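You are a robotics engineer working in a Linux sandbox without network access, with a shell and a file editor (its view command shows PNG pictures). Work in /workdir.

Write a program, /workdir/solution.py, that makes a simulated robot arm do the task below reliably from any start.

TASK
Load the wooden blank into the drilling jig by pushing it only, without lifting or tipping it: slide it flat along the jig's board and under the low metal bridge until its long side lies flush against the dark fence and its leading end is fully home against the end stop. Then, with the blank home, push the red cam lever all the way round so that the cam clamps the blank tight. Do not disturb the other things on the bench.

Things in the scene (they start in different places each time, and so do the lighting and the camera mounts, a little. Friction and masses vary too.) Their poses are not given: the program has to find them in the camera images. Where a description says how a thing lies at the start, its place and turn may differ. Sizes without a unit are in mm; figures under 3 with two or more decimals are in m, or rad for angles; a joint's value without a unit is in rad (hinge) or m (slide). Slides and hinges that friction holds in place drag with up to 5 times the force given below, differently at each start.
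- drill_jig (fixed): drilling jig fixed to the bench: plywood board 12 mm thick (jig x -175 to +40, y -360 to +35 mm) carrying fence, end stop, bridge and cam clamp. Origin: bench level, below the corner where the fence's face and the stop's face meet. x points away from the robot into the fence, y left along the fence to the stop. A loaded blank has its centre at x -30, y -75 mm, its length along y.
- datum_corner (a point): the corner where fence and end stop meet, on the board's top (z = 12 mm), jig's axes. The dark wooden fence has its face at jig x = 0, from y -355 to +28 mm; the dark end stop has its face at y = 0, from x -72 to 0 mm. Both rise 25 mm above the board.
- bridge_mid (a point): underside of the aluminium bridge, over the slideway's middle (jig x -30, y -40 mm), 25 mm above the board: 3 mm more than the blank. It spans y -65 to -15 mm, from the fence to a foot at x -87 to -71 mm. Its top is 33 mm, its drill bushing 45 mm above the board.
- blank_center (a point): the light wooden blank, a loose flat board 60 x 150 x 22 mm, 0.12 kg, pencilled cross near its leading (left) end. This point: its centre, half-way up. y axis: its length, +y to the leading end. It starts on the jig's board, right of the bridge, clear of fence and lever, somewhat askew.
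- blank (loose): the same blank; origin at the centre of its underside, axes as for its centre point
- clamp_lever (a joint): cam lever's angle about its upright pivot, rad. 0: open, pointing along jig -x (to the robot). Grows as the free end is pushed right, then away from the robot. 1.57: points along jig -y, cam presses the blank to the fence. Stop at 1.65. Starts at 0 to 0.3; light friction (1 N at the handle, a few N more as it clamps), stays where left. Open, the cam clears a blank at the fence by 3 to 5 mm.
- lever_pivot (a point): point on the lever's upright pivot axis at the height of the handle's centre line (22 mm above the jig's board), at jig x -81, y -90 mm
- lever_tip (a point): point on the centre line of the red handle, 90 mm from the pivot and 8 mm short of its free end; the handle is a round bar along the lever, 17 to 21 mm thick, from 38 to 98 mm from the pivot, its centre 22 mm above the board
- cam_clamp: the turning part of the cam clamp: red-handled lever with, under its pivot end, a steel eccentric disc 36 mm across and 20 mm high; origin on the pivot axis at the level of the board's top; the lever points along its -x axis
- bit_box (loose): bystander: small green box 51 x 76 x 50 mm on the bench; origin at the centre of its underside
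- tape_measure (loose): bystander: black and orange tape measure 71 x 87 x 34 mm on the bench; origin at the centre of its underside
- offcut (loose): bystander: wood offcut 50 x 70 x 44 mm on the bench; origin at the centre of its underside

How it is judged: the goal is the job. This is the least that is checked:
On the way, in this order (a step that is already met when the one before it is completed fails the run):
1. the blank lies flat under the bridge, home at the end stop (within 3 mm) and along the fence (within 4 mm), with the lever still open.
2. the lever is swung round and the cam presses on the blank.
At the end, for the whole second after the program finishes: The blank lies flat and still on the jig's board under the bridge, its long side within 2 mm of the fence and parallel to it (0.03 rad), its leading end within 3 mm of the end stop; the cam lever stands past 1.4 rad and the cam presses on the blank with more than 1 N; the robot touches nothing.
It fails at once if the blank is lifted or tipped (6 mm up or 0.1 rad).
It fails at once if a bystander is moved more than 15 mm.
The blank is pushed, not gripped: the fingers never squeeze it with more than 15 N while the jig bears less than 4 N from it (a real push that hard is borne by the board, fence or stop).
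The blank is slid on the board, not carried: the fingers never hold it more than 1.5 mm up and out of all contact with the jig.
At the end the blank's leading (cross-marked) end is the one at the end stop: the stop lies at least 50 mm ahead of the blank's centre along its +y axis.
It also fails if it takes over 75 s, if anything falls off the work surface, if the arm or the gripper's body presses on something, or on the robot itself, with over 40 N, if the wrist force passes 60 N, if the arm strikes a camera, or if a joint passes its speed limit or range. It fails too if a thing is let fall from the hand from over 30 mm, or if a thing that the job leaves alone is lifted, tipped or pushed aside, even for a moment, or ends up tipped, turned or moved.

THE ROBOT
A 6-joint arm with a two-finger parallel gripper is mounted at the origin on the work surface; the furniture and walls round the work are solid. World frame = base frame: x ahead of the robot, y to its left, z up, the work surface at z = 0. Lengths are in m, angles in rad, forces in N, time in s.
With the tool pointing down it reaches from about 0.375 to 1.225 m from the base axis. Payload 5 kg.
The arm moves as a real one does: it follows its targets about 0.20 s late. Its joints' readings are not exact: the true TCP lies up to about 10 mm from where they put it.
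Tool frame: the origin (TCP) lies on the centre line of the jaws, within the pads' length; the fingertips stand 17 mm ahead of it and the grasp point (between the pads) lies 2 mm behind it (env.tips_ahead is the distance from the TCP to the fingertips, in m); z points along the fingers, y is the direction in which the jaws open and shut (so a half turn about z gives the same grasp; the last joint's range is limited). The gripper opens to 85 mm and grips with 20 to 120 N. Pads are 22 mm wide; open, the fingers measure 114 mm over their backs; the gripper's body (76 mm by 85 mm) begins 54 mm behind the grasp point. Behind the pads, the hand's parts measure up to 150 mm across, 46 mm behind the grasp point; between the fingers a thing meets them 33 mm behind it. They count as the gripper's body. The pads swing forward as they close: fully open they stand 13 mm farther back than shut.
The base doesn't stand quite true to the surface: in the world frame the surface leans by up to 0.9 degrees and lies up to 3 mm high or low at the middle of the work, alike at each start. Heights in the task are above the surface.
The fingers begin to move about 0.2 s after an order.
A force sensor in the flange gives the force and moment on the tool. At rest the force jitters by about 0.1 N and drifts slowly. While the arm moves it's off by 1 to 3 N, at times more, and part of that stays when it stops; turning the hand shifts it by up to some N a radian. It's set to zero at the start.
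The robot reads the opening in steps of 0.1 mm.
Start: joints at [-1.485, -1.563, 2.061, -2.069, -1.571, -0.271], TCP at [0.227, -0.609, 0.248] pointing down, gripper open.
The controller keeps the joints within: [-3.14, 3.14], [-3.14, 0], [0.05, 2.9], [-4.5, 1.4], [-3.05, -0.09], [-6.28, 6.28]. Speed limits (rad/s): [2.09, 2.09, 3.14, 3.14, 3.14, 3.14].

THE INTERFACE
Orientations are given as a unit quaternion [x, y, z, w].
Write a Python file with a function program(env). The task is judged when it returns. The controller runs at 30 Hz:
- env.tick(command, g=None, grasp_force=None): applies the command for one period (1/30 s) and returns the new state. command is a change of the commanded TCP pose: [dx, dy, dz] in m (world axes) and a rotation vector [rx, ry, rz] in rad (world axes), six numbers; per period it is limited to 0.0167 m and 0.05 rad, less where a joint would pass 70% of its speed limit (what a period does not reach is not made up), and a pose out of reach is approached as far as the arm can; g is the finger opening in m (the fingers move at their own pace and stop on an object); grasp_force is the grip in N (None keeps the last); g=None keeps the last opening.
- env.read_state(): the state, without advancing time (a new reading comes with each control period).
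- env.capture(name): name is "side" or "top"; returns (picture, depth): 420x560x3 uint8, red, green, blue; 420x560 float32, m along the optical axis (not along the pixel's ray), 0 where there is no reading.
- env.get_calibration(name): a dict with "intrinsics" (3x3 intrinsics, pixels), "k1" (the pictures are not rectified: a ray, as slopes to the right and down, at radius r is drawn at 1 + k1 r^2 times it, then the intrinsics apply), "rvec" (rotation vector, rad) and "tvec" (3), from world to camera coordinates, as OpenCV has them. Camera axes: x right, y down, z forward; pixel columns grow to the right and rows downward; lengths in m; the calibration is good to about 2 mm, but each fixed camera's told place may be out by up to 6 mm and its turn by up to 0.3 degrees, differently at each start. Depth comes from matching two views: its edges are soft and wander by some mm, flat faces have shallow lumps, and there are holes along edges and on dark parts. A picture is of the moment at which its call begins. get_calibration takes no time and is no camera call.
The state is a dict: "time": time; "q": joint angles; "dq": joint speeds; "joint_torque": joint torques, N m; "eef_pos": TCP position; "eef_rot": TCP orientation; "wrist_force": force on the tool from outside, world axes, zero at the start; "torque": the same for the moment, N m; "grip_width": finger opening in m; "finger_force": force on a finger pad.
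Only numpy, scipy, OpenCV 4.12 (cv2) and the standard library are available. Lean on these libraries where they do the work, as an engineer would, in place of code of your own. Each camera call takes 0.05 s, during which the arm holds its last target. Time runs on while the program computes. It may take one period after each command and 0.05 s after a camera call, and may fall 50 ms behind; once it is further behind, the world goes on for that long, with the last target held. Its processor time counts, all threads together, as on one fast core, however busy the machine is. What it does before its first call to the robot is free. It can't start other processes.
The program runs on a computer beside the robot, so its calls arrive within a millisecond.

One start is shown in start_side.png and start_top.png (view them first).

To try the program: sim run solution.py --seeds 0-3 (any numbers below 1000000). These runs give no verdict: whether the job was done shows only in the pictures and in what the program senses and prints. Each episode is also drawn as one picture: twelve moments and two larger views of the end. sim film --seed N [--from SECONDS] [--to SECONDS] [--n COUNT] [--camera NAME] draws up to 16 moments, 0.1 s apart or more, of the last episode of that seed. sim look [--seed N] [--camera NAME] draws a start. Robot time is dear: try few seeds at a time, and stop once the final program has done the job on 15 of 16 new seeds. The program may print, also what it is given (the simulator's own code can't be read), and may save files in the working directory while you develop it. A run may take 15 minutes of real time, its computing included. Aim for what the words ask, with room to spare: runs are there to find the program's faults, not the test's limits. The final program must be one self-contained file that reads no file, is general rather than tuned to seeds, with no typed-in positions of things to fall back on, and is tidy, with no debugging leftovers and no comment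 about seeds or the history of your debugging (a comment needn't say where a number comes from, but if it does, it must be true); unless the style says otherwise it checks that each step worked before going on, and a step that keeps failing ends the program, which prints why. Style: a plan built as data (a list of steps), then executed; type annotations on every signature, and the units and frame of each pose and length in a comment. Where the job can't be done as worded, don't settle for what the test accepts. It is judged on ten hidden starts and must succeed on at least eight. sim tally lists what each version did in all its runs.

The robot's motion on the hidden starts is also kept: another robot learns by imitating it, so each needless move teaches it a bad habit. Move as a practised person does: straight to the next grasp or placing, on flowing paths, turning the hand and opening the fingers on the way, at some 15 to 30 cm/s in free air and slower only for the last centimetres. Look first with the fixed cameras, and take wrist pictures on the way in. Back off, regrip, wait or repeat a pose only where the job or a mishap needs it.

View /workdir/start_side.png

View /workdir/start_top.png

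```bash
cd /workdir; ls -la; sim --help; sim run --help; sim look --help; sim film --help; python -V; nproc
```

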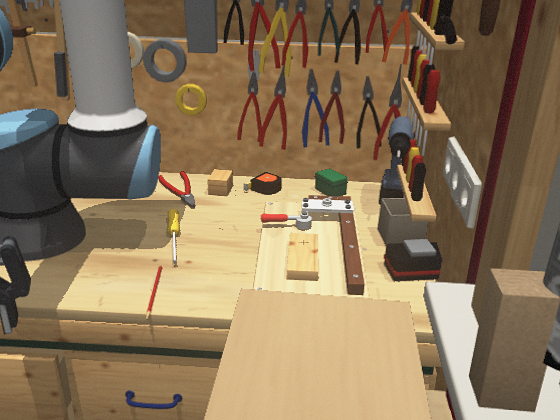

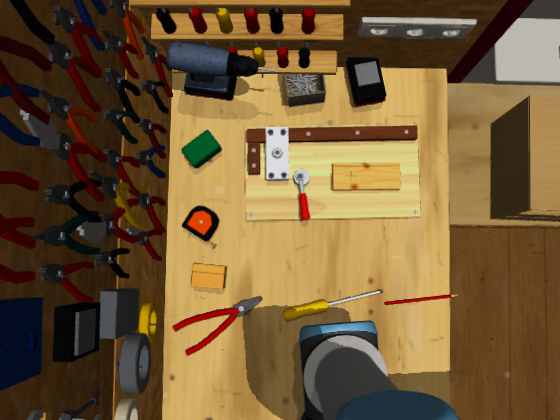

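```text
total 732
drwxr-xr-x  3 agent agent   4096 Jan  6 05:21 .
drwxr-xr-x 23 root  root    4096 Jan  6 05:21 ..
drwxr-xr-x  2 agent agent   4096 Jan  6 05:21 pics
-rw-r--r--  1 agent agent 382271 Jan  1  1970 start_side.png
-rw-r--r--  1 agent agent 349812 Jan  1  1970 start_top.png
usage: sim [-h] {run,look,film,tally} ...

positional arguments:
  {run,look,film,tally}

options:
  -h, --help            show this help message and exit
usage: sim run [-h] [--seeds SEEDS] [--film] program

positional arguments:
  program

options:
  -h, --help     show this help message and exit
  --seeds SEEDS
  --film
usage: sim look [-h] [--seed SEED] [--camera CAMERA]

options:
  -h, --help       show this help message and exit
  --seed SEED
  --camera CAMERA
usage: sim film [-h] [--seed SEED] [--from START] [--to STOP] [--n N]
                [--camera CAMERA]

options:
  -h, --help       show this help message and exit
  --seed SEED
  --from START
  --to STOP
  --n N
  --camera CAMERA
Python 3.13.15
4
```

```bash
cd /workdir; mkdir -p data; cat > grab.py <<'E'
import numpy as np, pickle, time, os
def program(env):
    d={'state':env.read_state(),'tips':env.tips_ahead}
    for n in('top','side'):
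        d[n]=env.capture(n); d[n+'_cal']=env.get_calibration(n)
    d['top2']=env.capture('top')
    k=len(os.listdir('/workdir/data'))
    pickle.dump(d,open(f'/workdir/data/g{time.time_ns()}.pkl','wb'))
    print(d['state'],d['tips'],d['top_cal'],d['side_cal'], [a for a in dir(env) if a[0]!='_'])
E
sim run grab.py --seeds 0-5; ls data pics; sim tally
```

```text
seed 0: ran (1.45 s)
  peaks (forces smoothed over 0.04 s; joint_speed as a share of its limit): {'wrist_N': 0.04, 'joint_speed': 0.0}
  printed:
    {'time': 0.0, 'q': array([-1.485029  , -1.56331605,  2.06125558, -2.06878878, -1.57079936,
           -0.27107556]), 'dq': array([ 0.00048221, -0.0004625 , -0.00162532, -0.0010933 , -0.00159092,
           -0.00010073]), 'joint_torque': array([ 2.89035519e-01, -4.28612766e+01, -4.11060072e+01, -4.09328145e+00,
            1.16902202e-02,  4.03213009e-03]), 'eef_pos': array([ 0.22700662, -0.6090553 ,  0.2483203 ]), 'eef_rot': array([ 8.21376206e-01, -5.70386823e-01,  1.57320784e-05,  2.13329484e-05]), 'wrist_force': array([0., 0., 0.]), 'torque': array([-6.53703508e-05, -9.19781720e-04,  5.56385528e-04]), 'finger_force': 0.0, 'grip_width': 0.08538699999999999} 0.017 {'intrinsics': array([[603.29425308,   0.        , 290.97529205],
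           [  0.        , 603.29425308, 204.92464671],
           [  0.        ,   0.        ,   1.        ]]), 'k1': -0.0776343541187968, 'rvec': array([ 2.17350754, -2.16702435,  0.12024227]), 'tvec': array([0.12198609, 0.51555013, 1.31452383])} {'intrinsics': array([[584.05020007,   0.        , 272.69006992],
           [  0.        , 584.05020007, 206.53775169],
           [  0.        ,   0.        ,   1.        ]]), 'k1': 0.07350210565283177, 'rvec': array([ 2.00694721,  0.02722285, -0.0512493 ]), 'tvec': array([-0.49543616,  0.09458588,  1.26499447])} ['PlanningError', 'capture', 'get_calibration', 'read_state', 'tick', 'tips_ahead']
seed 1: ran (1.45 s)
  peaks (forces smoothed over 0.04 s; joint_speed as a share of its limit): {'wrist_N': 0.04, 'joint_speed': 0.0}
  printed:
    {'time': 0.0, 'q': array([-1.48499373, -1.56328372,  2.06120638, -2.06882389, -1.5707894 ,
           -0.27098225]), 'dq': array([-0.00069028,  0.00036403, -0.00137524, -0.0004582 ,  0.00167176,
            0.00137868]), 'joint_torque': array([ 2.91209362e-01, -4.28744218e+01, -4.11010457e+01, -4.09179274e+00,
            2.27676389e-02,  9.35745022e-03]), 'eef_pos': array([ 0.22703412, -0.60908553,  0.24833485]), 'eef_rot': array([ 8.21359654e-01, -5.70410655e-01,  3.61677252e-05,  3.81482777e-05]), 'wrist_force': array([0., 0., 0.]), 'torque': array([0.01066079, 0.00710679, 0.0040171 ]), 'finger_force': 0.0, 'grip_width': 0.08538699999999999} 0.017 {'intrinsics': array([[603.29425308,   0.        , 290.97529205],
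           [  0.        , 603.29425308, 204.92464671],
           [  0.        ,   0.        ,   1.        ]]), 'k1': -0.0776343541187968, 'rvec': array([ 2.16442902, -2.20564992,  0.09874177]), 'tvec': array([0.11511614, 0.48001482, 1.32289449])} {'intrinsics': array([[584.05020007,   0.        , 272.69006992],
           [  0.        , 584.05020007, 206.53775169],
           [  0.        ,   0.        ,   1.        ]]), 'k1': 0.07350210565283177, 'rvec': array([ 2.03940802,  0.05347357, -0.05217959]), 'tvec': array([-0.49889781,  0.06664257,  1.28019292])} ['PlanningError', 'capture', 'get_calibration', 'read_state', 'tick', 'tips_ahead']
seed 2: ran (1.45 s)
  peaks (forces smoothed over 0.04 s; joint_speed as a share of its limit): {'wrist_N': 0.04, 'joint_speed': 0.0}
  printed:
    {'time': 0.0, 'q': array([-1.48494624, -1.56328251,  2.06122907, -2.06879207, -1.57082778,
           -0.27095395]), 'dq': array([-0.00090172, -0.00069457,  0.00115083,  0.00022411,  0.0008502 ,
           -0.00134746]), 'joint_torque': array([ 2.89071531e-01, -4.28832582e+01, -4.11063990e+01, -4.09348129e+00,
            1.25998249e-02, -7.19863139e-03]), 'eef_pos': array([ 0.22705081, -0.60905473,  0.24831617]), 'eef_rot': array([ 8.21365125e-01, -5.70402779e-01,  3.60829395e-06,  2.89675911e-05]), 'wrist_force': array([0., 0., 0.]), 'torque': array([-0.00016366,  0.00154878,  0.00116793]), 'finger_force': 0.0, 'grip_width': 0.08538699999999999} 0.017 {'intrinsics': array([[603.29425308,   0.        , 290.97529205],
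           [  0.        , 603.29425308, 204.92464671],
           [  0.        ,   0.        ,   1.        ]]), 'k1': -0.0776343541187968, 'rvec': array([ 2.1370295 , -2.20083485,  0.11007681]), 'tvec': array([0.12587023, 0.496011  , 1.34142722])} {'intrinsics': array([[584.05020007,   0.        , 272.69006992],
           [  0.        , 584.05020007, 206.53775169],
           [  0.        ,   0.        ,   1.        ]]), 'k1': 0.07350210565283177, 'rvec': array([ 2.00407343,  0.0369042 , -0.04883613]), 'tvec': array([-0.51515024,  0.1103869 ,  1.27487744])} ['PlanningError', 'capture', 'get_calibration', 'read_state', 'tick', 'tips_ahead']
seed 3: ran (1.45 s)
  peaks (forces smoothed over 0.04 s; joint_speed as a share of its limit): {'wrist_N': 0.04, 'joint_speed': 0.0}
  printed:
    {'time': 0.0, 'q': array([-1.48498046, -1.56328886,  2.06119383, -2.06879608, -1.57074192,
           -0.27100083]), 'dq': array([-0.00118094,  0.00091229,  0.00025818,  0.00056162, -0.00051212,
           -0.00094929]), 'joint_torque': array([ 2.80681383e-01, -4.28981042e+01, -4.11086573e+01, -4.08223482e+00,
            1.73302652e-02, -1.41523193e-03]), 'eef_pos': array([ 0.22705502, -0.60908031,  0.24834254]), 'eef_rot': array([ 8.21368740e-01, -5.70397571e-01,  5.11991491e-05,  1.90886481e-05]), 'wrist_force': array([0., 0., 0.]), 'torque': array([-0.00839265,  0.00131452,  0.00639793]), 'finger_force': 0.0, 'grip_width': 0.08538699999999999} 0.017 {'intrinsics': array([[603.29425308,   0.        , 290.97529205],
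           [  0.        , 603.29425308, 204.92464671],
           [  0.        ,   0.        ,   1.        ]]), 'k1': -0.0776343541187968, 'rvec': array([ 2.1633376 , -2.19046093,  0.09680729]), 'tvec': array([0.11661153, 0.49436056, 1.34173374])} {'intrinsics': array([[584.05020007,   0.        , 272.69006992],
           [  0.        , 584.05020007, 206.53775169],
           [  0.        ,   0.        ,   1.        ]]), 'k1': 0.07350210565283177, 'rvec': array([ 2.02253182,  0.06451681, -0.00921638]), 'tvec': array([-0.51508605,  0.06314142,  1.26835679])} ['PlanningError', 'capture', 'get_calibration', 'read_state', 'tick', 'tips_ahead']
seed 4: ran (1.45 s)
  peaks (forces smoothed over 0.04 s; joint_speed as a share of its limit): {'wrist_N': 0.04, 'joint_speed': 0.0}
  printed:
    {'time': 0.0, 'q': array([-1.48498541, -1.56328224,  2.06121911, -2.06876779, -1.57078204,
           -0.27100324]), 'dq': array([-0.00055095,  0.00046664, -0.00040965, -0.00114446, -0.00095973,
            0.00030259]), 'joint_torque': array([ 2.87323300e-01, -4.28910361e+01, -4.11087022e+01, -4.08950596e+00,
            3.63481493e-03, -5.46328105e-03]), 'eef_pos': array([ 0.22703929, -0.60906139,  0.24831928]), 'eef_rot': array([ 8.21368014e-01, -5.70398620e-01,  1.65438571e-05,  8.74645490e-06]), 'wrist_force': array([0., 0., 0.]), 'torque': array([ 0.00148879, -0.00278453,  0.01303025]), 'finger_force': 0.0, 'grip_width': 0.08538699999999999} 0.017 {'intrinsics': array([[603.29425308,   0.        , 290.97529205],
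           [  0.        , 603.29425308, 204.92464671],
           [  0.        ,   0.        ,   1.        ]]), 'k1': -0.0776343541187968, 'rvec': array([ 2.13627256, -2.20640309,  0.12851438]), 'tvec': array([0.11812405, 0.51536951, 1.30619575])} {'intrinsics': array([[584.05020007,   0.        , 272.69006992],
           [  0.        , 584.05020007, 206.53775169],
           [  0.        ,   0.        ,   1.        ]]), 'k1': 0.07350210565283177, 'rvec': array([ 2.01927436,  0.06661379, -0.01785292]), 'tvec': array([-0.51365432,  0.07997994,  1.26787465])} ['PlanningError', 'capture', 'get_calibration', 'read_state', 'tick', 'tips_ahead']
seed 5: ran (1.45 s)
  peaks (forces smoothed over 0.04 s; joint_speed as a share of its limit): {'wrist_N': 0.04, 'joint_speed': 0.0}
  printed:
    {'time': 0.0, 'q': array([-1.4849778 , -1.56331964,  2.06120993, -2.06884987, -1.57077534,
           -0.27104757]), 'dq': array([ 9.50774765e-05,  1.85455631e-03, -7.53989560e-04, -1.90094594e-03,
            3.45392593e-04, -1.27389988e-04]), 'joint_torque': array([ 2.88314864e-01, -4.29094089e+01, -4.11187429e+01, -4.08488560e+00,
            9.44298441e-04,  4.68935076e-03]), 'eef_pos': array([ 0.22704788, -0.6090843 ,  0.24835826]), 'eef_rot': array([ 8.21382824e-01, -5.70377287e-01,  6.02088859e-05,  5.61074342e-05]), 'wrist_force': array([0., 0., 0.]), 'torque': array([-0.0125402 , -0.00441053, -0.00106985]), 'finger_force': 0.0, 'grip_width': 0.08538699999999999} 0.017 {'intrinsics': array([[603.29425308,   0.        , 290.97529205],
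           [  0.        , 603.29425308, 204.92464671],
           [  0.        ,   0.        ,   1.        ]]), 'k1': -0.0776343541187968, 'rvec': array([ 2.14545531, -2.18760595,  0.13001446]), 'tvec': array([0.11760309, 0.5024266 , 1.335392  ])} {'intrinsics': array([[584.05020007,   0.        , 272.69006992],
           [  0.        , 584.05020007, 206.53775169],
           [  0.        ,   0.        ,   1.        ]]), 'k1': 0.07350210565283177, 'rvec': array([ 2.00526496,  0.05364417, -0.06442163]), 'tvec': array([-0.49753714,  0.09520238,  1.2856494 ])} ['PlanningError', 'capture', 'get_calibration', 'read_state', 'tick', 'tips_ahead']
6 run
data:
g1799212919879263987.pkl
g1799212919907242247.pkl
g1799212919954977811.pkl
g1799212920006135368.pkl
g1799212922920151462.pkl
g1799212922935181393.pkl

pics:
version 1, grab.py: 6 runs, on seeds 0-5; peak wrist force 0 N, highest fall 0 mm, largest shift of a thing to be left alone 0 mm
The program as it stands hasn't run.
```

```bash
cd /workdir; cat > viz.py <<'E'
import numpy as np,cv2,pickle,glob
def proj(P,c):
    return cv2.projectPoints(P.reshape(-1,3).astype(float),c['rvec'],c['tvec'],c['intrinsics'],np.array([c['k1'],0,0,0]))[0].reshape(-1,2)
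def cloud(dep,c):
    v,u=np.mgrid[:420,:560]
    s=cv2.undistortPoints(np.stack([u,v],-1).reshape(-1,1,2).astype(float),c['intrinsics'],np.array([c['k1'],0,0,0])).reshape(420,560,2)
    R=cv2.Rodrigues(c['rvec'])[0]
    return (np.dstack([s*dep[...,None],dep])-c['tvec'])@R
if __name__=='__main__':
  rows=[];rows2=[]
  for f in sorted(glob.glob('data/g*.pkl')):
    d=pickle.load(open(f,'rb'))
    im,dep=d['top'];P=cloud(dep,d['top_cal'])
    R=cv2.Rodrigues(d['top_cal']['rvec'])[0];print(-R.T@d['top_cal']['tvec'], -cv2.Rodrigues(d['side_cal']['rvec'])[0].T@d['side_cal']['tvec'],P[170,330])
    h=cv2.applyColorMap(np.clip((P[...,2]+.01)/.07*255,0,255).astype(np.uint8),cv2.COLORMAP_TURBO);h[dep==0]=0
    rows.append(cv2.resize(np.hstack([im[90:260,200:460,::-1],h[90:260,200:460]]),None,fx=3,fy=3,interpolation=cv2.INTER_NEAREST))
  cv2.imwrite('pics/a.png',np.vstack(rows[:3]));cv2.imwrite('pics/b.png',np.vstack(rows[3:]))
  cv2.imwrite('pics/s.png',cv2.resize(d['side'][0][150:320,200:460,::-1],None,fx=5,fy=5,interpolation=cv2.INTER_CUBIC))
E
python viz.py
```

View /workdir/pics/a.png

View /workdir/pics/b.png

View /workdir/pics/s.png

```text
[0.37453342 0.12041498 1.35607549] [ 0.57434187 -1.07891325  0.63111946] [0.55999908 0.01660398 0.01046968]
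[0.37613182 0.11256337 1.37988926] [ 0.55634741 -1.08645665  0.62299192] [0.57700182 0.01952754 0.0035819 ]
[0.36089785 0.11301075 1.38501932] [ 0.57940523 -1.08398635  0.62621138] [0.57518095 0.02067422 0.0360201 ]
[0.37477147 0.13112415 1.36051396] [ 0.55668544 -1.08400128  0.60799426] [0.59220959 0.03717577 0.03818198]
[0.35122789 0.11891716 1.38276262] [ 0.58525253 -1.08916601  0.61700726] [0.58601813 0.01602525 0.01005408]
[0.37671261 0.11860755 1.35267373] [ 0.56336085 -1.07764045  0.6317114 ] [0.59793024 0.01023773 0.0051209 ]
```

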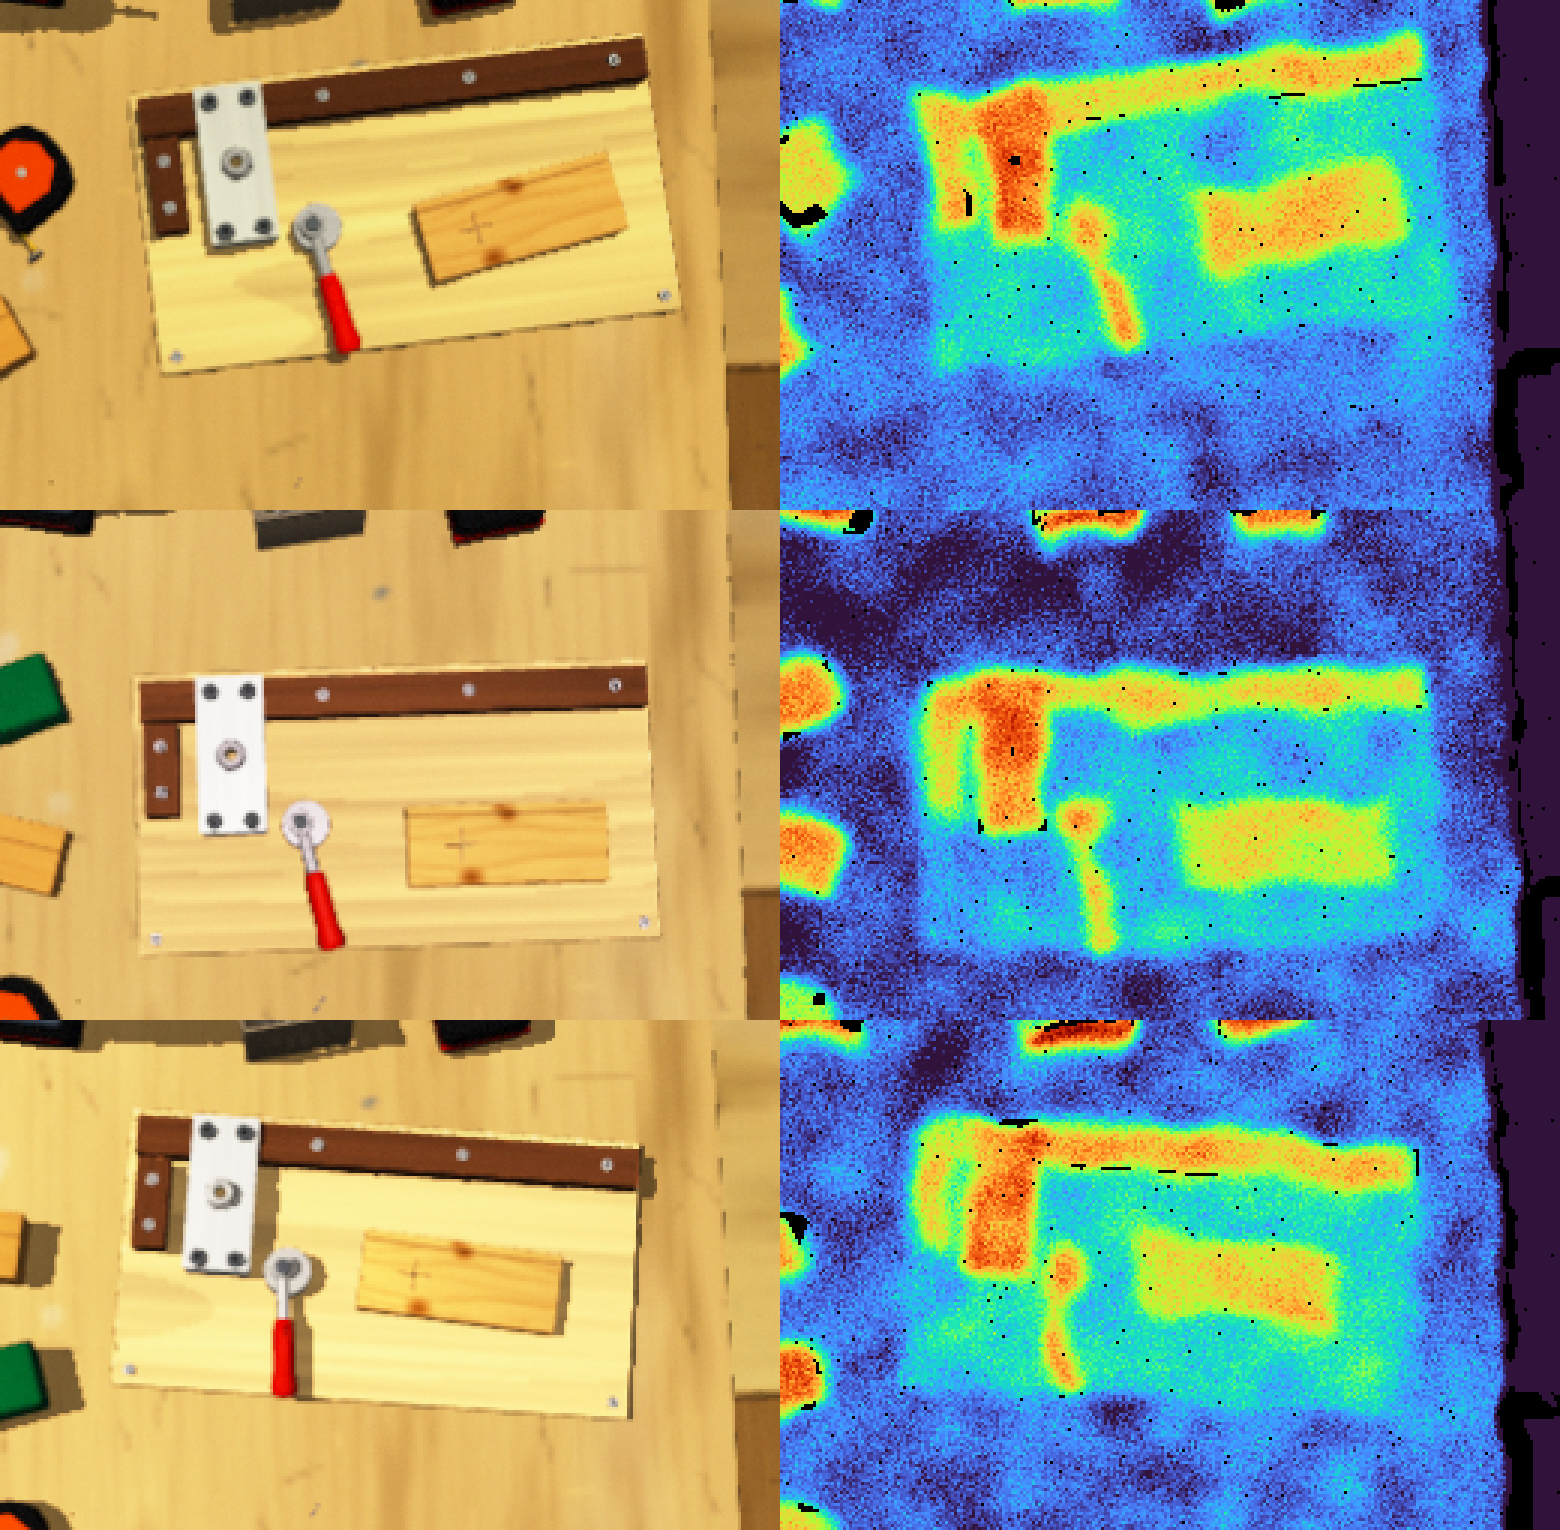

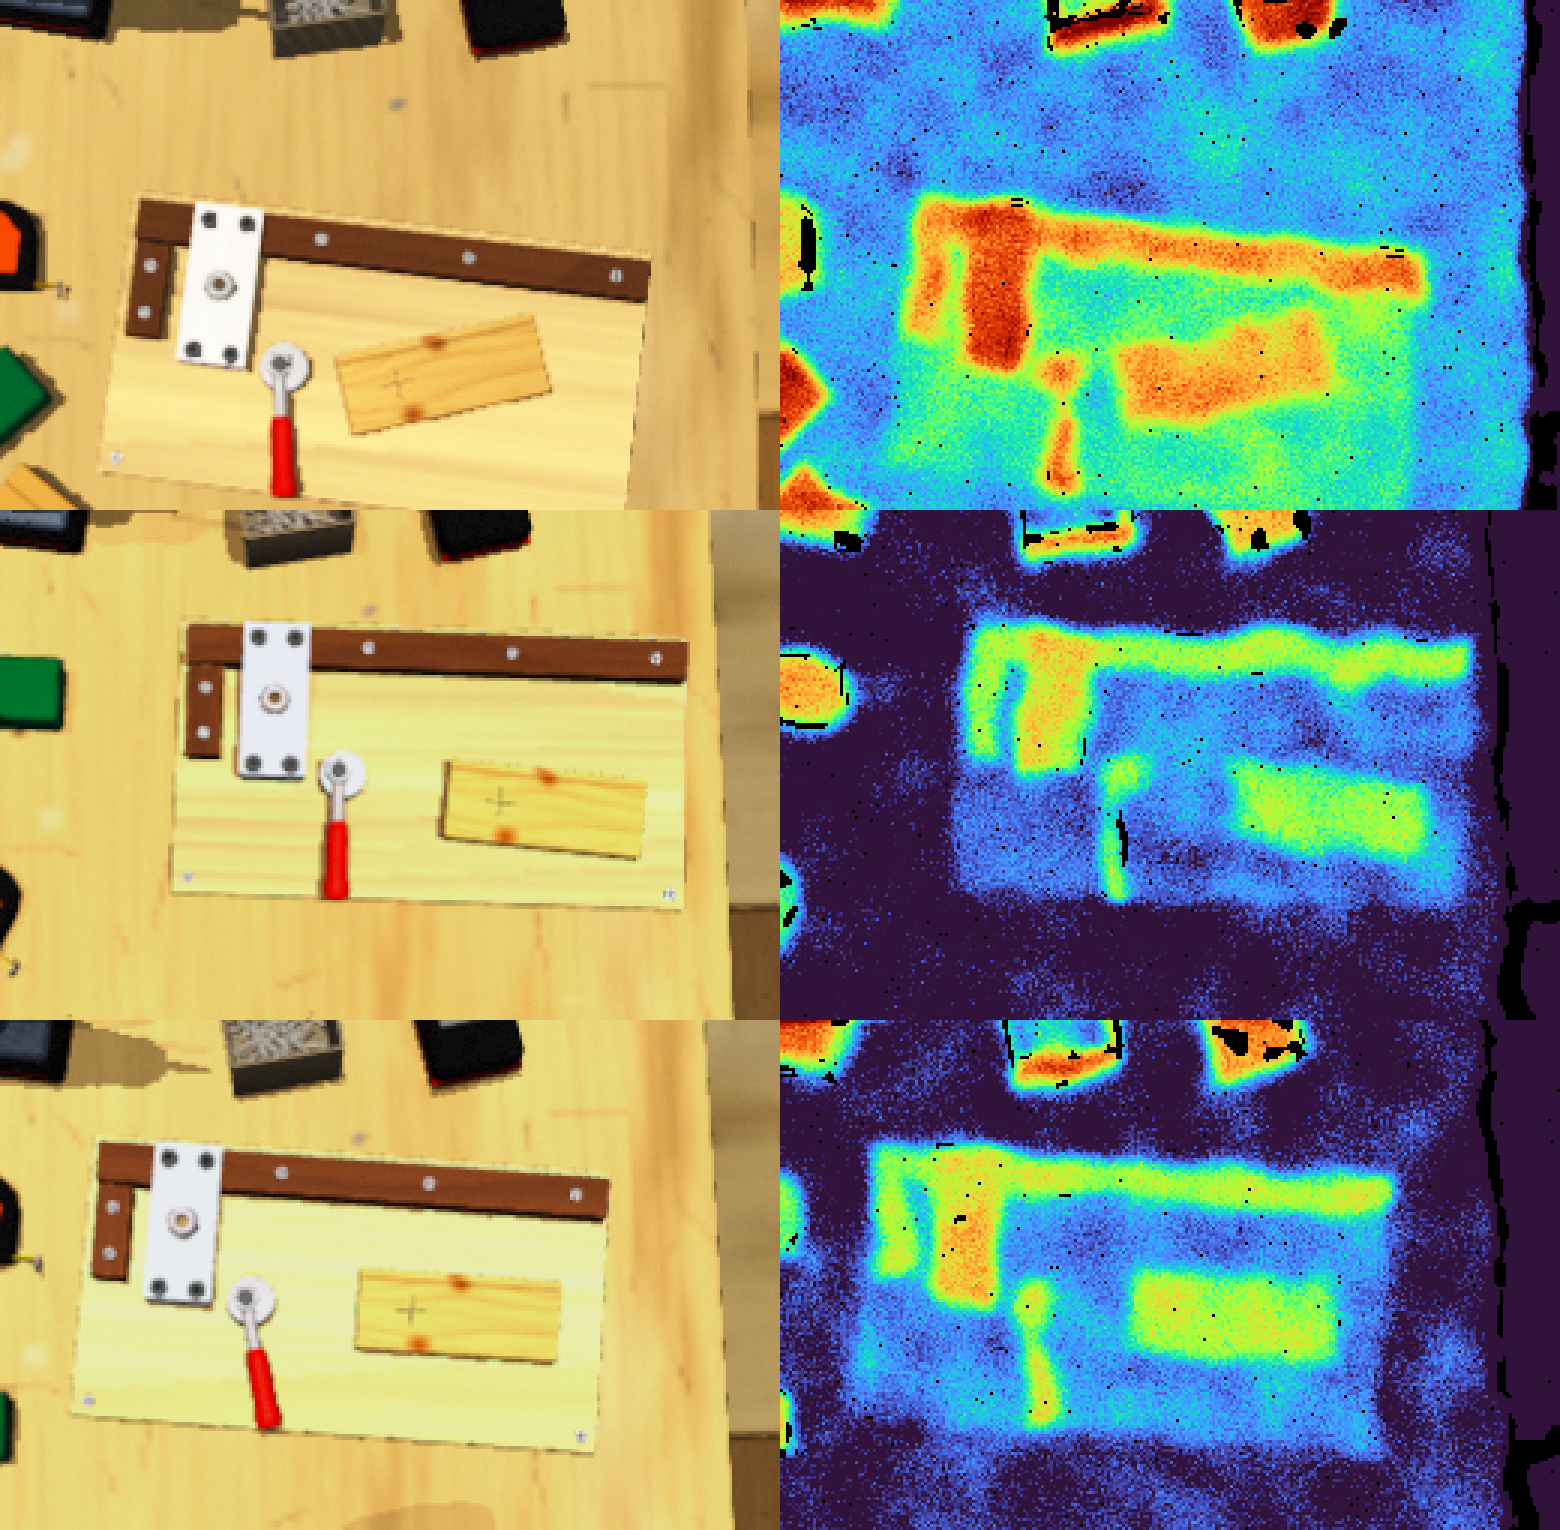

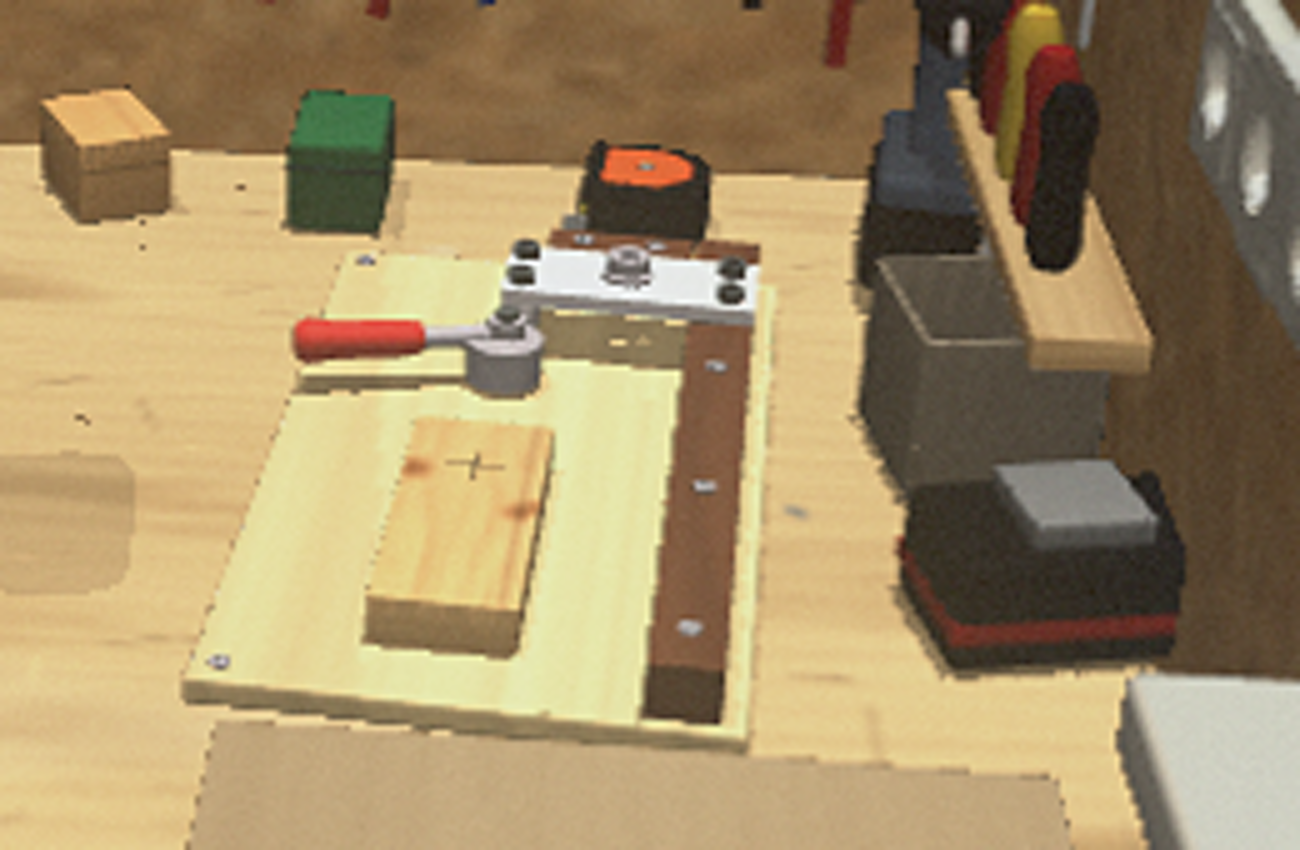

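```bash
cd /workdir; cat > hm.py <<'E'
from viz import *
import matplotlib; matplotlib.use('Agg'); import matplotlib.pyplot as plt
d=pickle.load(open(sorted(glob.glob('data/g*.pkl'))[0],'rb'))
P=np.vstack([cloud(d[n][1],d[n+'_cal'])[d[n][1]>0] for n in('top','side')])
P=P[(P[:,2]>-.2)&(P[:,2]<.5)];P=P[np.argsort(P[:,2])]
plt.figure(figsize=(13,9));plt.scatter(-P[:,1],P[:,0],c=P[:,2],s=1,cmap='turbo',vmin=-.05,vmax=.35);plt.colorbar();plt.axis('equal');plt.xlim(-.5,.9);plt.ylim(0,1);plt.grid();plt.plot([.609,.05],[.227,.53],'k');plt.savefig('pics/h.png')
E
python hm.py || python - <<'E'
from viz import *
d=pickle.load(open(sorted(glob.glob('data/g*.pkl'))[0],'rb'))
P=np.vstack([cloud(d[n][1],d[n+'_cal'])[d[n][1]>0] for n in('top','side')])
P=P[(P[:,2]>-.2)&(P[:,2]<.5)];P=P[np.argsort(P[:,2])]
im=np.zeros((500,700),np.uint8);r=((1-P[:,0])*500).astype(int);c=((.5-P[:,1])*500).astype(int);k=(r>=0)&(r<500)&(c>=0)&(c<700)
im[r[k],c[k]]=np.clip((P[k,2]+.05)/.4*255,1,255);o=cv2.applyColorMap(im,cv2.COLORMAP_TURBO);o[im==0]=0
cv2.line(o,(int(1.109*500),int(.773*500)),(275,235),(255,255,255))
cv2.imwrite('pics/h.png',cv2.resize(o,None,fx=2,fy=2))
for y in np.arange(-.7,-.1,.05):
  print(round(y,2),[ round(float(P[(abs(P[:,1]-y)<.025)&(abs(P[:,0]-x)<.025),2].max(initial=-1)),2) for x in np.arange(.3,.85,.05)])
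E
```

View /workdir/pics/h.png

```text
-0.7 [-1.0, -1.0, -1.0, -1.0, -1.0, -1.0, -1.0, -1.0, -1.0, -1.0, -1.0]
-0.65 [-1.0, -1.0, -1.0, -1.0, 0.16, 0.15, 0.15, -1.0, -1.0, -1.0, 0.17]
-0.6 [0.34, -1.0, -1.0, -0.14, 0.16, 0.16, 0.16, 0.16, 0.16, 0.15, 0.17]
-0.55 [0.34, -1.0, -1.0, 0.09, 0.16, 0.16, 0.16, 0.16, 0.16, 0.15, 0.3]
-0.5 [-1.0, -1.0, -1.0, 0.07, 0.16, 0.16, 0.16, 0.16, 0.16, 0.15, 0.5]
-0.45 [-1.0, -1.0, -1.0, 0.07, 0.16, 0.16, 0.16, 0.16, 0.16, 0.15, 0.5]
-0.4 [-1.0, -1.0, -1.0, 0.05, 0.16, 0.16, 0.16, 0.16, 0.16, 0.15, 0.5]
-0.35 [-1.0, -1.0, -1.0, 0.05, 0.15, 0.15, 0.15, 0.15, 0.16, 0.15, 0.45]
-0.3 [-0.18, -1.0, -0.15, 0.06, 0.12, 0.12, 0.12, 0.1, 0.11, 0.15, 0.26]
-0.25 [0.01, 0.01, 0.0, 0.03, 0.08, 0.09, 0.08, 0.07, 0.08, 0.08, 0.3]
-0.2 [0.01, 0.01, 0.01, 0.02, 0.06, 0.06, 0.05, 0.05, 0.05, 0.05, 0.5]
-0.15 [0.01, 0.01, 0.01, 0.02, 0.03, 0.04, 0.04, 0.04, 0.04, 0.02, 0.28]
Traceback (most recent call last):
  File "/workdir/hm.py", line 2, in <module>
    import matplotlib; matplotlib.use('Agg'); import matplotlib.pyplot as plt
    ^^^^^^^^^^^^^^^^^
ModuleNotFoundError: No module named 'matplotlib'
```

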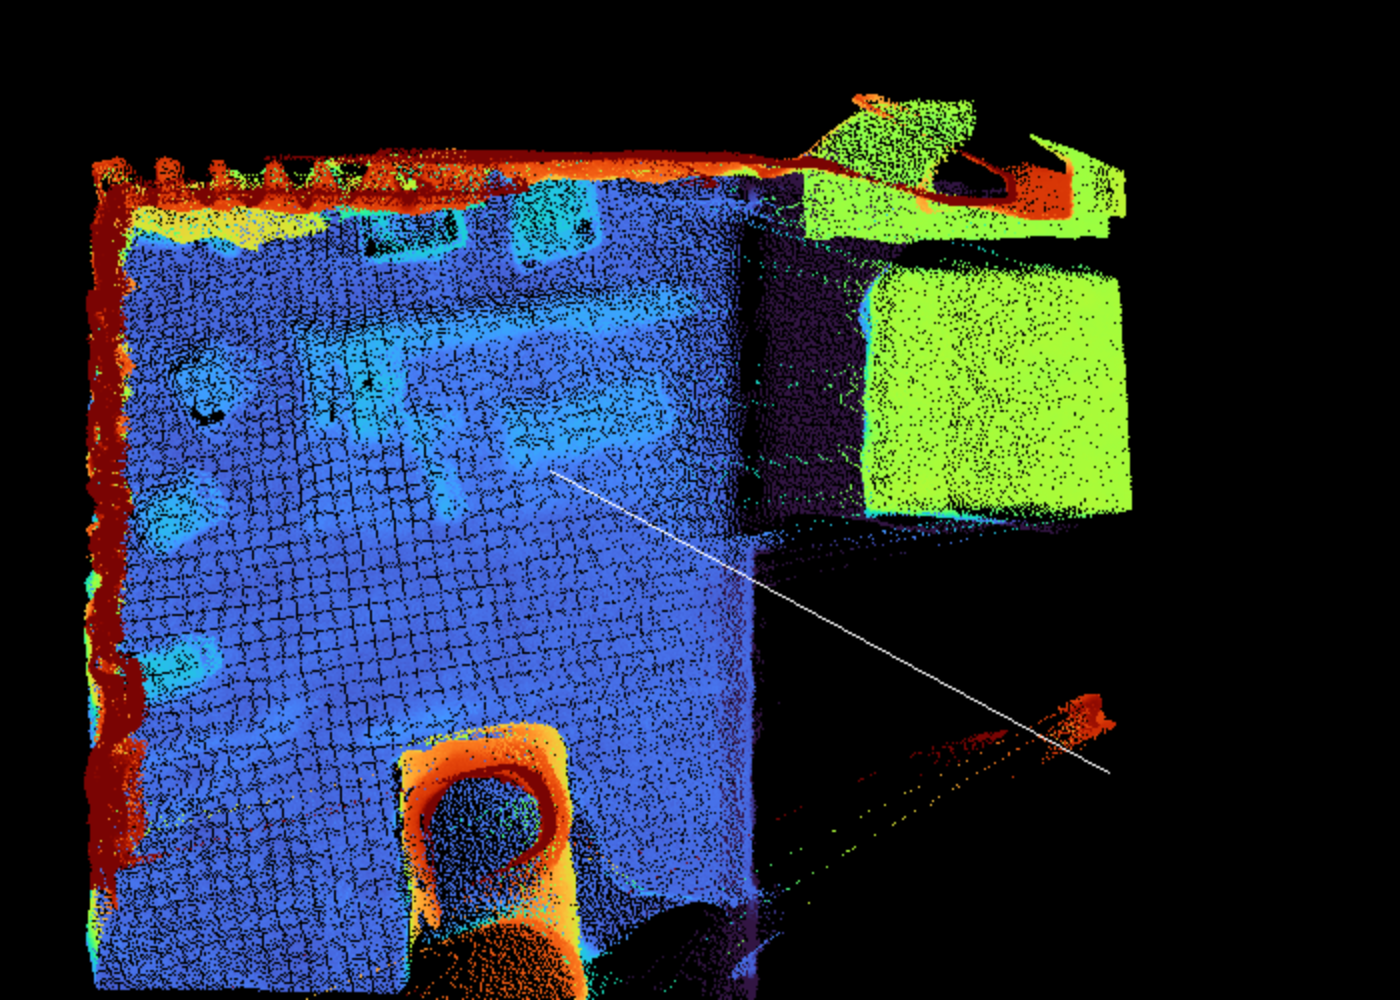

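```bash
cd /workdir; cat > percep.py <<'E'
"""Load the blank into the drilling jig by pushing, then close the cam clamp.

Units are m, rad, N and s throughout. Frames:
  world  the robot's base frame.
  jig    origin on the board's top in the corner of fence and end stop;
         x into the fence, y along the fence to the stop, z up.
  blank  origin at the blank's centre, y along its length to the leading end.
"""
from __future__ import annotations

from dataclasses import dataclass, replace
from typing import Any, Callable, Iterator, Sequence

import cv2
import numpy as np
from scipy import interpolate, ndimage, optimize
from scipy.spatial.transform import Rotation

Array = np.ndarray

# Sizes of the things (m; jig frame unless stated).
BOARD_THICKNESS = 0.012
FENCE_HEIGHT = 0.025
FENCE_WIDTH = 0.028
FENCE_END_Y = -0.355
STOP_END_X = -0.072
BRIDGE_NEAR_Y = -0.065
BLANK_WIDTH, BLANK_LENGTH, BLANK_HEIGHT = 0.060, 0.150, 0.022
PIVOT = np.array([-0.081, -0.090])
HANDLE_HEIGHT = 0.022  # its centre line
HANDLE_RADIUS = 0.010
HANDLE_SPAN = (0.038, 0.098)  # from the pivot


class StepFailed(Exception):
    """A step did not have the effect it should have."""


def turn(xy: Any, angle: float) -> Array:
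    """Rotate points (..., 2) about the upright axis by angle (rad)."""
    c, s = np.cos(angle), np.sin(angle)
    return np.asarray(xy) @ np.array([[c, s], [-s, c]])


# ---------------------------------------------------------------- seeing

class View:
    """One picture of a fixed camera, with the world position of its pixels."""

    def __init__(self, env: Any, name: str) -> None:
        picture, depth = env.capture(name)
        calibration = env.get_calibration(name)
        self.rgb = picture.astype(np.float32) + 1.0
        self.lens = (calibration["intrinsics"], np.array([calibration["k1"], 0, 0, 0]))
        self.mount = (calibration["rvec"], calibration["tvec"])
        pixels = np.indices(depth.shape, np.float32)[::-1].transpose(1, 2, 0)
        slopes = cv2.undistortPoints(pixels.reshape(-1, 1, 2), *self.lens).reshape(pixels.shape)
        in_camera = np.dstack([slopes * depth[..., None], depth])
        self.points = (in_camera - self.mount[1]) @ cv2.Rodrigues(self.mount[0])[0]  # m, world
        self.valid = depth > 0

    def ratio(self, channel: int) -> Array:
        """A colour channel as a share of red, which shadows hardly change."""
        return self.rgb[..., channel] / self.rgb[..., 0]

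    def sample(self, image: Array, points: Array) -> Array:
        """Values of a one-channel image at points (n, 3; m, world)."""
        pixels = cv2.projectPoints(points, *self.mount, *self.lens)[0].reshape(-1, 2)
        return ndimage.map_coordinates(image, pixels.T[::-1], order=1, mode="nearest")


@dataclass(frozen=True)
class Frame:
    """A frame that lies flat on the jig's board."""
    origin: Array  # (x, y), m, world
    yaw: float  # rad, about world z
    board: Array  # the board's top is z = board . (x, y, 1); m, world

    def to_world(self, xy: Any, height: float) -> Array:
        """World position (m) of points (..., 2) of this frame at a height above the board."""
        flat = self.origin + turn(xy, self.yaw)
        z = flat @ self.board[:2] + self.board[2] + height
        return np.concatenate([flat, np.asarray(z)[..., None]], axis=-1)

    def from_world(self, points: Array) -> Array:
        """Position (x, y, height above the board; m) in this frame of world points (..., 3)."""
        flat = points[..., :2]
        height = points[..., 2] - flat @ self.board[:2] - self.board[2]
        return np.concatenate([turn(flat - self.origin, -self.yaw), height[..., None]], axis=-1)


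def find_board_plane(view: View) -> Array:
    """Plane of the board's top (see Frame.board), from a robust fit to the bench round it."""
    points = view.points[view.valid & (np.abs(view.points[..., 2]) < 0.025)][::25]
    design = np.column_stack([points[:, :2], np.ones(len(points))])
    fit = optimize.least_squares(lambda plane: design @ plane - points[:, 2], np.zeros(3),
                                 lambda plane: design, loss="cauchy", f_scale=0.003)
    return fit.x + [0, 0, BOARD_THICKNESS]


def find_bar(view: View, mask: Array, board: Array, size: tuple[float, float], name: str) -> Frame:
    """Centre frame (y lengthwise, to the left) of the patch of mask nearest in size (width, length; m)."""
    count, labels, stats, _ = cv2.connectedComponentsWithStats(mask.astype(np.uint8))
    best, best_misfit = None, 0.05
    for label in range(1, count):
        if stats[label, cv2.CC_STAT_AREA] < 400:
            continue
        flat = view.points[(labels == label) & view.valid][:, :2]
        centre, sides, degrees = cv2.minAreaRect(flat.astype(np.float32))
        misfit = np.abs(np.sort(sides) - size).sum()
        if misfit < best_misfit:
            yaw = np.radians(degrees) + (np.pi / 2 if sides[0] > sides[1] else 0.0)
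            best = Frame(np.array(centre), (yaw + np.pi / 2) % np.pi - np.pi / 2, board)
            best_misfit = misfit
    if best is None:
        raise StepFailed(f"the {name} is not to be seen")
    return best


def snap_to_edges(view: View, image: Array, guess: Frame, outline: Sequence[tuple], height: float) -> Frame:
    """Refine a frame so that an outline lies on the edge of a dark patch of image.

    The outline is a list of (start, end) points (m, in that frame), anticlockwise
    round the patch, at a height (m) above the board.
    """
    spots, normals = [], []
    for start, end in np.array(outline):
        length = np.linalg.norm(end - start)
        count = int(length / 0.004)
        spots.append(np.linspace(start, end, count + 2)[1:-1])
        normals.append(np.tile(turn((end - start) / length, -np.pi / 2), (count, 1)))
    spots, normals = np.vstack(spots), np.vstack(normals)

    def moved(change: Array) -> Frame:
        return replace(guess, origin=guess.origin + change[:2], yaw=guess.yaw + 10 * change[2])

    def cost(change: Array, smooth: Array, reach: float) -> float:
        both_sides = np.vstack([spots - reach * normals, spots + reach * normals])
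        inner, outer = view.sample(smooth, moved(change).to_world(both_sides, height)).reshape(2, -1)
        return float(np.mean(inner - outer))

    change = np.zeros(3)
    for blur, reach in ((2.0, 0.005), (0.7, 0.002)):  # pixels, m
        simplex = change + reach * np.vstack([np.zeros(3), np.eye(3)])
        change = optimize.minimize(cost, change, (cv2.GaussianBlur(image, (0, 0), blur), reach),
                                   "Nelder-Mead", options={"initial_simplex": simplex, "xatol": 1e-4}).x
    return moved(change)


def find_jig(view: View) -> Frame:
    """The jig frame, from the dark fence and end stop."""
    board = find_board_plane(view)
    height = Frame(np.zeros(2), 0.0, board).from_world(view.points)[..., 2]
    green = view.ratio(1)
    dark_wood = (green < 0.68) & (height > 0.003) & (height < 0.045)
    bar = find_bar(view, dark_wood, board, (FENCE_WIDTH, BRIDGE_NEAR_Y - FENCE_END_Y), "fence")
    corner = bar.to_world([-FENCE_WIDTH / 2, -(BRIDGE_NEAR_Y + FENCE_END_Y) / 2], 0.0)
    w = FENCE_WIDTH
    outline = [((0, FENCE_END_Y), (w, FENCE_END_Y)), ((w, FENCE_END_Y), (w, BRIDGE_NEAR_Y)),
               ((w, w), (STOP_END_X, w)), ((STOP_END_X, 0), (0, 0))]
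    return snap_to_edges(view, green, replace(bar, origin=corner[:2]), outline, FENCE_HEIGHT)


def find_blank(view: View, jig: Frame) -> Frame:
    """The blank frame, for a blank lying in the open on the board."""
    x, y, height = np.moveaxis(jig.from_world(view.points), -1, 0)
    on_board = (x > -0.19) & (x < -0.008) & (y > -0.38) & (y < BRIDGE_NEAR_Y)
    light_wood = (view.ratio(1) > 0.5) & (view.ratio(2) < 0.75)
    raised = (on_board & light_wood & (height > BLANK_HEIGHT / 2)).astype(np.uint8)
    raised = cv2.morphologyEx(raised, cv2.MORPH_CLOSE, np.ones((3, 3)))
    raised = cv2.morphologyEx(raised, cv2.MORPH_OPEN, np.ones((9, 9)))
    guess = find_bar(view, raised, jig.board, (BLANK_WIDTH, BLANK_LENGTH), "blank")
    corners = np.array([[1, -1], [1, 1], [-1, 1], [-1, -1]]) * [BLANK_WIDTH / 2, BLANK_LENGTH / 2]
    outline = list(zip(corners, np.roll(corners, -1, axis=0)))
    return snap_to_edges(view, view.ratio(2), guess, outline, BLANK_HEIGHT)


def lever_direction(angle: Any) -> Array:
    """Unit vector (jig frame) along the lever at an angle (rad)."""
    return -np.stack([np.cos(angle), np.sin(angle)], axis=-1)


def find_lever(view: View, jig: Frame) -> float:
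    """The lever's angle (rad), from its red handle."""
    red = ((view.ratio(1) < 0.35) & (view.ratio(2) < 0.35) & (view.rgb[..., 0] > 70)).astype(np.float32)
    angles = np.arange(-0.4, 2.1, 0.01)
    along = np.linspace(HANDLE_SPAN[0] + 0.01, HANDLE_SPAN[1] - 0.005, 10)
    spots = PIVOT + lever_direction(angles)[:, None] * along[:, None]
    cover = view.sample(red, jig.to_world(spots.reshape(-1, 2), HANDLE_HEIGHT)).reshape(len(angles), -1).mean(1)
    if cover.max() < 0.5:
        raise StepFailed("the red handle is not to be seen")
    return float(np.average(angles, weights=cover * (cover > cover.max() / 2)))
E
cat > tp.py <<'E'
from percep import *
import pickle,glob,time,sys
class E:
    def __init__(s,d):s.d=d
    def capture(s,n):return s.d[n]
    def get_calibration(s,n):return s.d[n+'_cal']
ims=[]
for f in sorted(glob.glob('data/g*.pkl'))[-int(sys.argv[1]):]:
    d=pickle.load(open(f,'rb'));t=time.process_time()
    v=View(E(d),'top');j=find_jig(v);b=find_blank(v,j);a=find_lever(v,j)
    t=time.process_time()-t
    s=View(E(d),'side')
    print(j.origin.round(4),round(j.yaw,3),j.board.round(4),'zc',j.to_world([-.1,-.2],0)[2].round(4),j.from_world(b.to_world([0,0],0)).round(3),round(b.yaw-j.yaw,3),round(a,3),round(t,2))
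    X,Y=np.meshgrid(np.arange(.05,-.2,-.0006),np.arange(.05,-.38,-.0006),indexing='ij')
    W=j.to_world(np.stack([X,Y],-1).reshape(-1,2),.024)
    im=np.dstack([v.sample(v.rgb[...,c],W).reshape(X.shape) for c in(2,1,0)]).clip(0,255).astype(np.uint8).copy()
    px=lambda p:np.round((.05-np.array(p)[...,[1,0]])/.0006).astype(np.int32)
    cv2.polylines(im,[px([[0,-.355],[.028,-.355],[.028,.028],[-.072,.028],[-.072,0],[0,0]]),px(j.from_world(b.to_world([[.03,.075],[-.03,.075],[-.03,-.075],[.03,-.075]],0))),px([PIVOT,PIVOT+.098*lever_direction(a)])],True,(255,0,0))
    ims.append(im)
if len(ims)%2: ims.append(ims[0]*0)
cv2.imwrite('pics/a.png',np.vstack([np.hstack(ims[i:i+2]) for i in range(0,len(ims),2)]))
E
python tp.py 6
```

View /workdir/pics/a.png

```text
[0.64  0.174] 0.109 [-0.0008 -0.0009  0.0139] zc 0.0135 [-0.094 -0.243  0.   ] 0.141 0.146 0.07
[0.6    0.1811] 0.022 [-0.0021 -0.0078  0.0101] zc 0.0092 [-0.104 -0.243  0.   ] -0.008 0.2 0.05
[0.6624 0.1829] -0.098 [ 0.0004 -0.001   0.0122] zc 0.0124 [-0.084 -0.222  0.   ] -0.065 0.07 0.05
[0.5912 0.1981] -0.118 [-0.0038 -0.0019  0.02  ] zc 0.0182 [-0.074 -0.208  0.   ] 0.336 0.138 0.05
[0.6547 0.1431] -0.052 [-0.0009 -0.0059  0.0021] zc 0.0019 [-0.106 -0.245  0.   ] -0.077 0.007 0.05
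[0.6596 0.2003] -0.102 [-0.0019  0.      0.0053] zc 0.0043 [-0.084 -0.246  0.   ] 0.004 0.233 0.05
```

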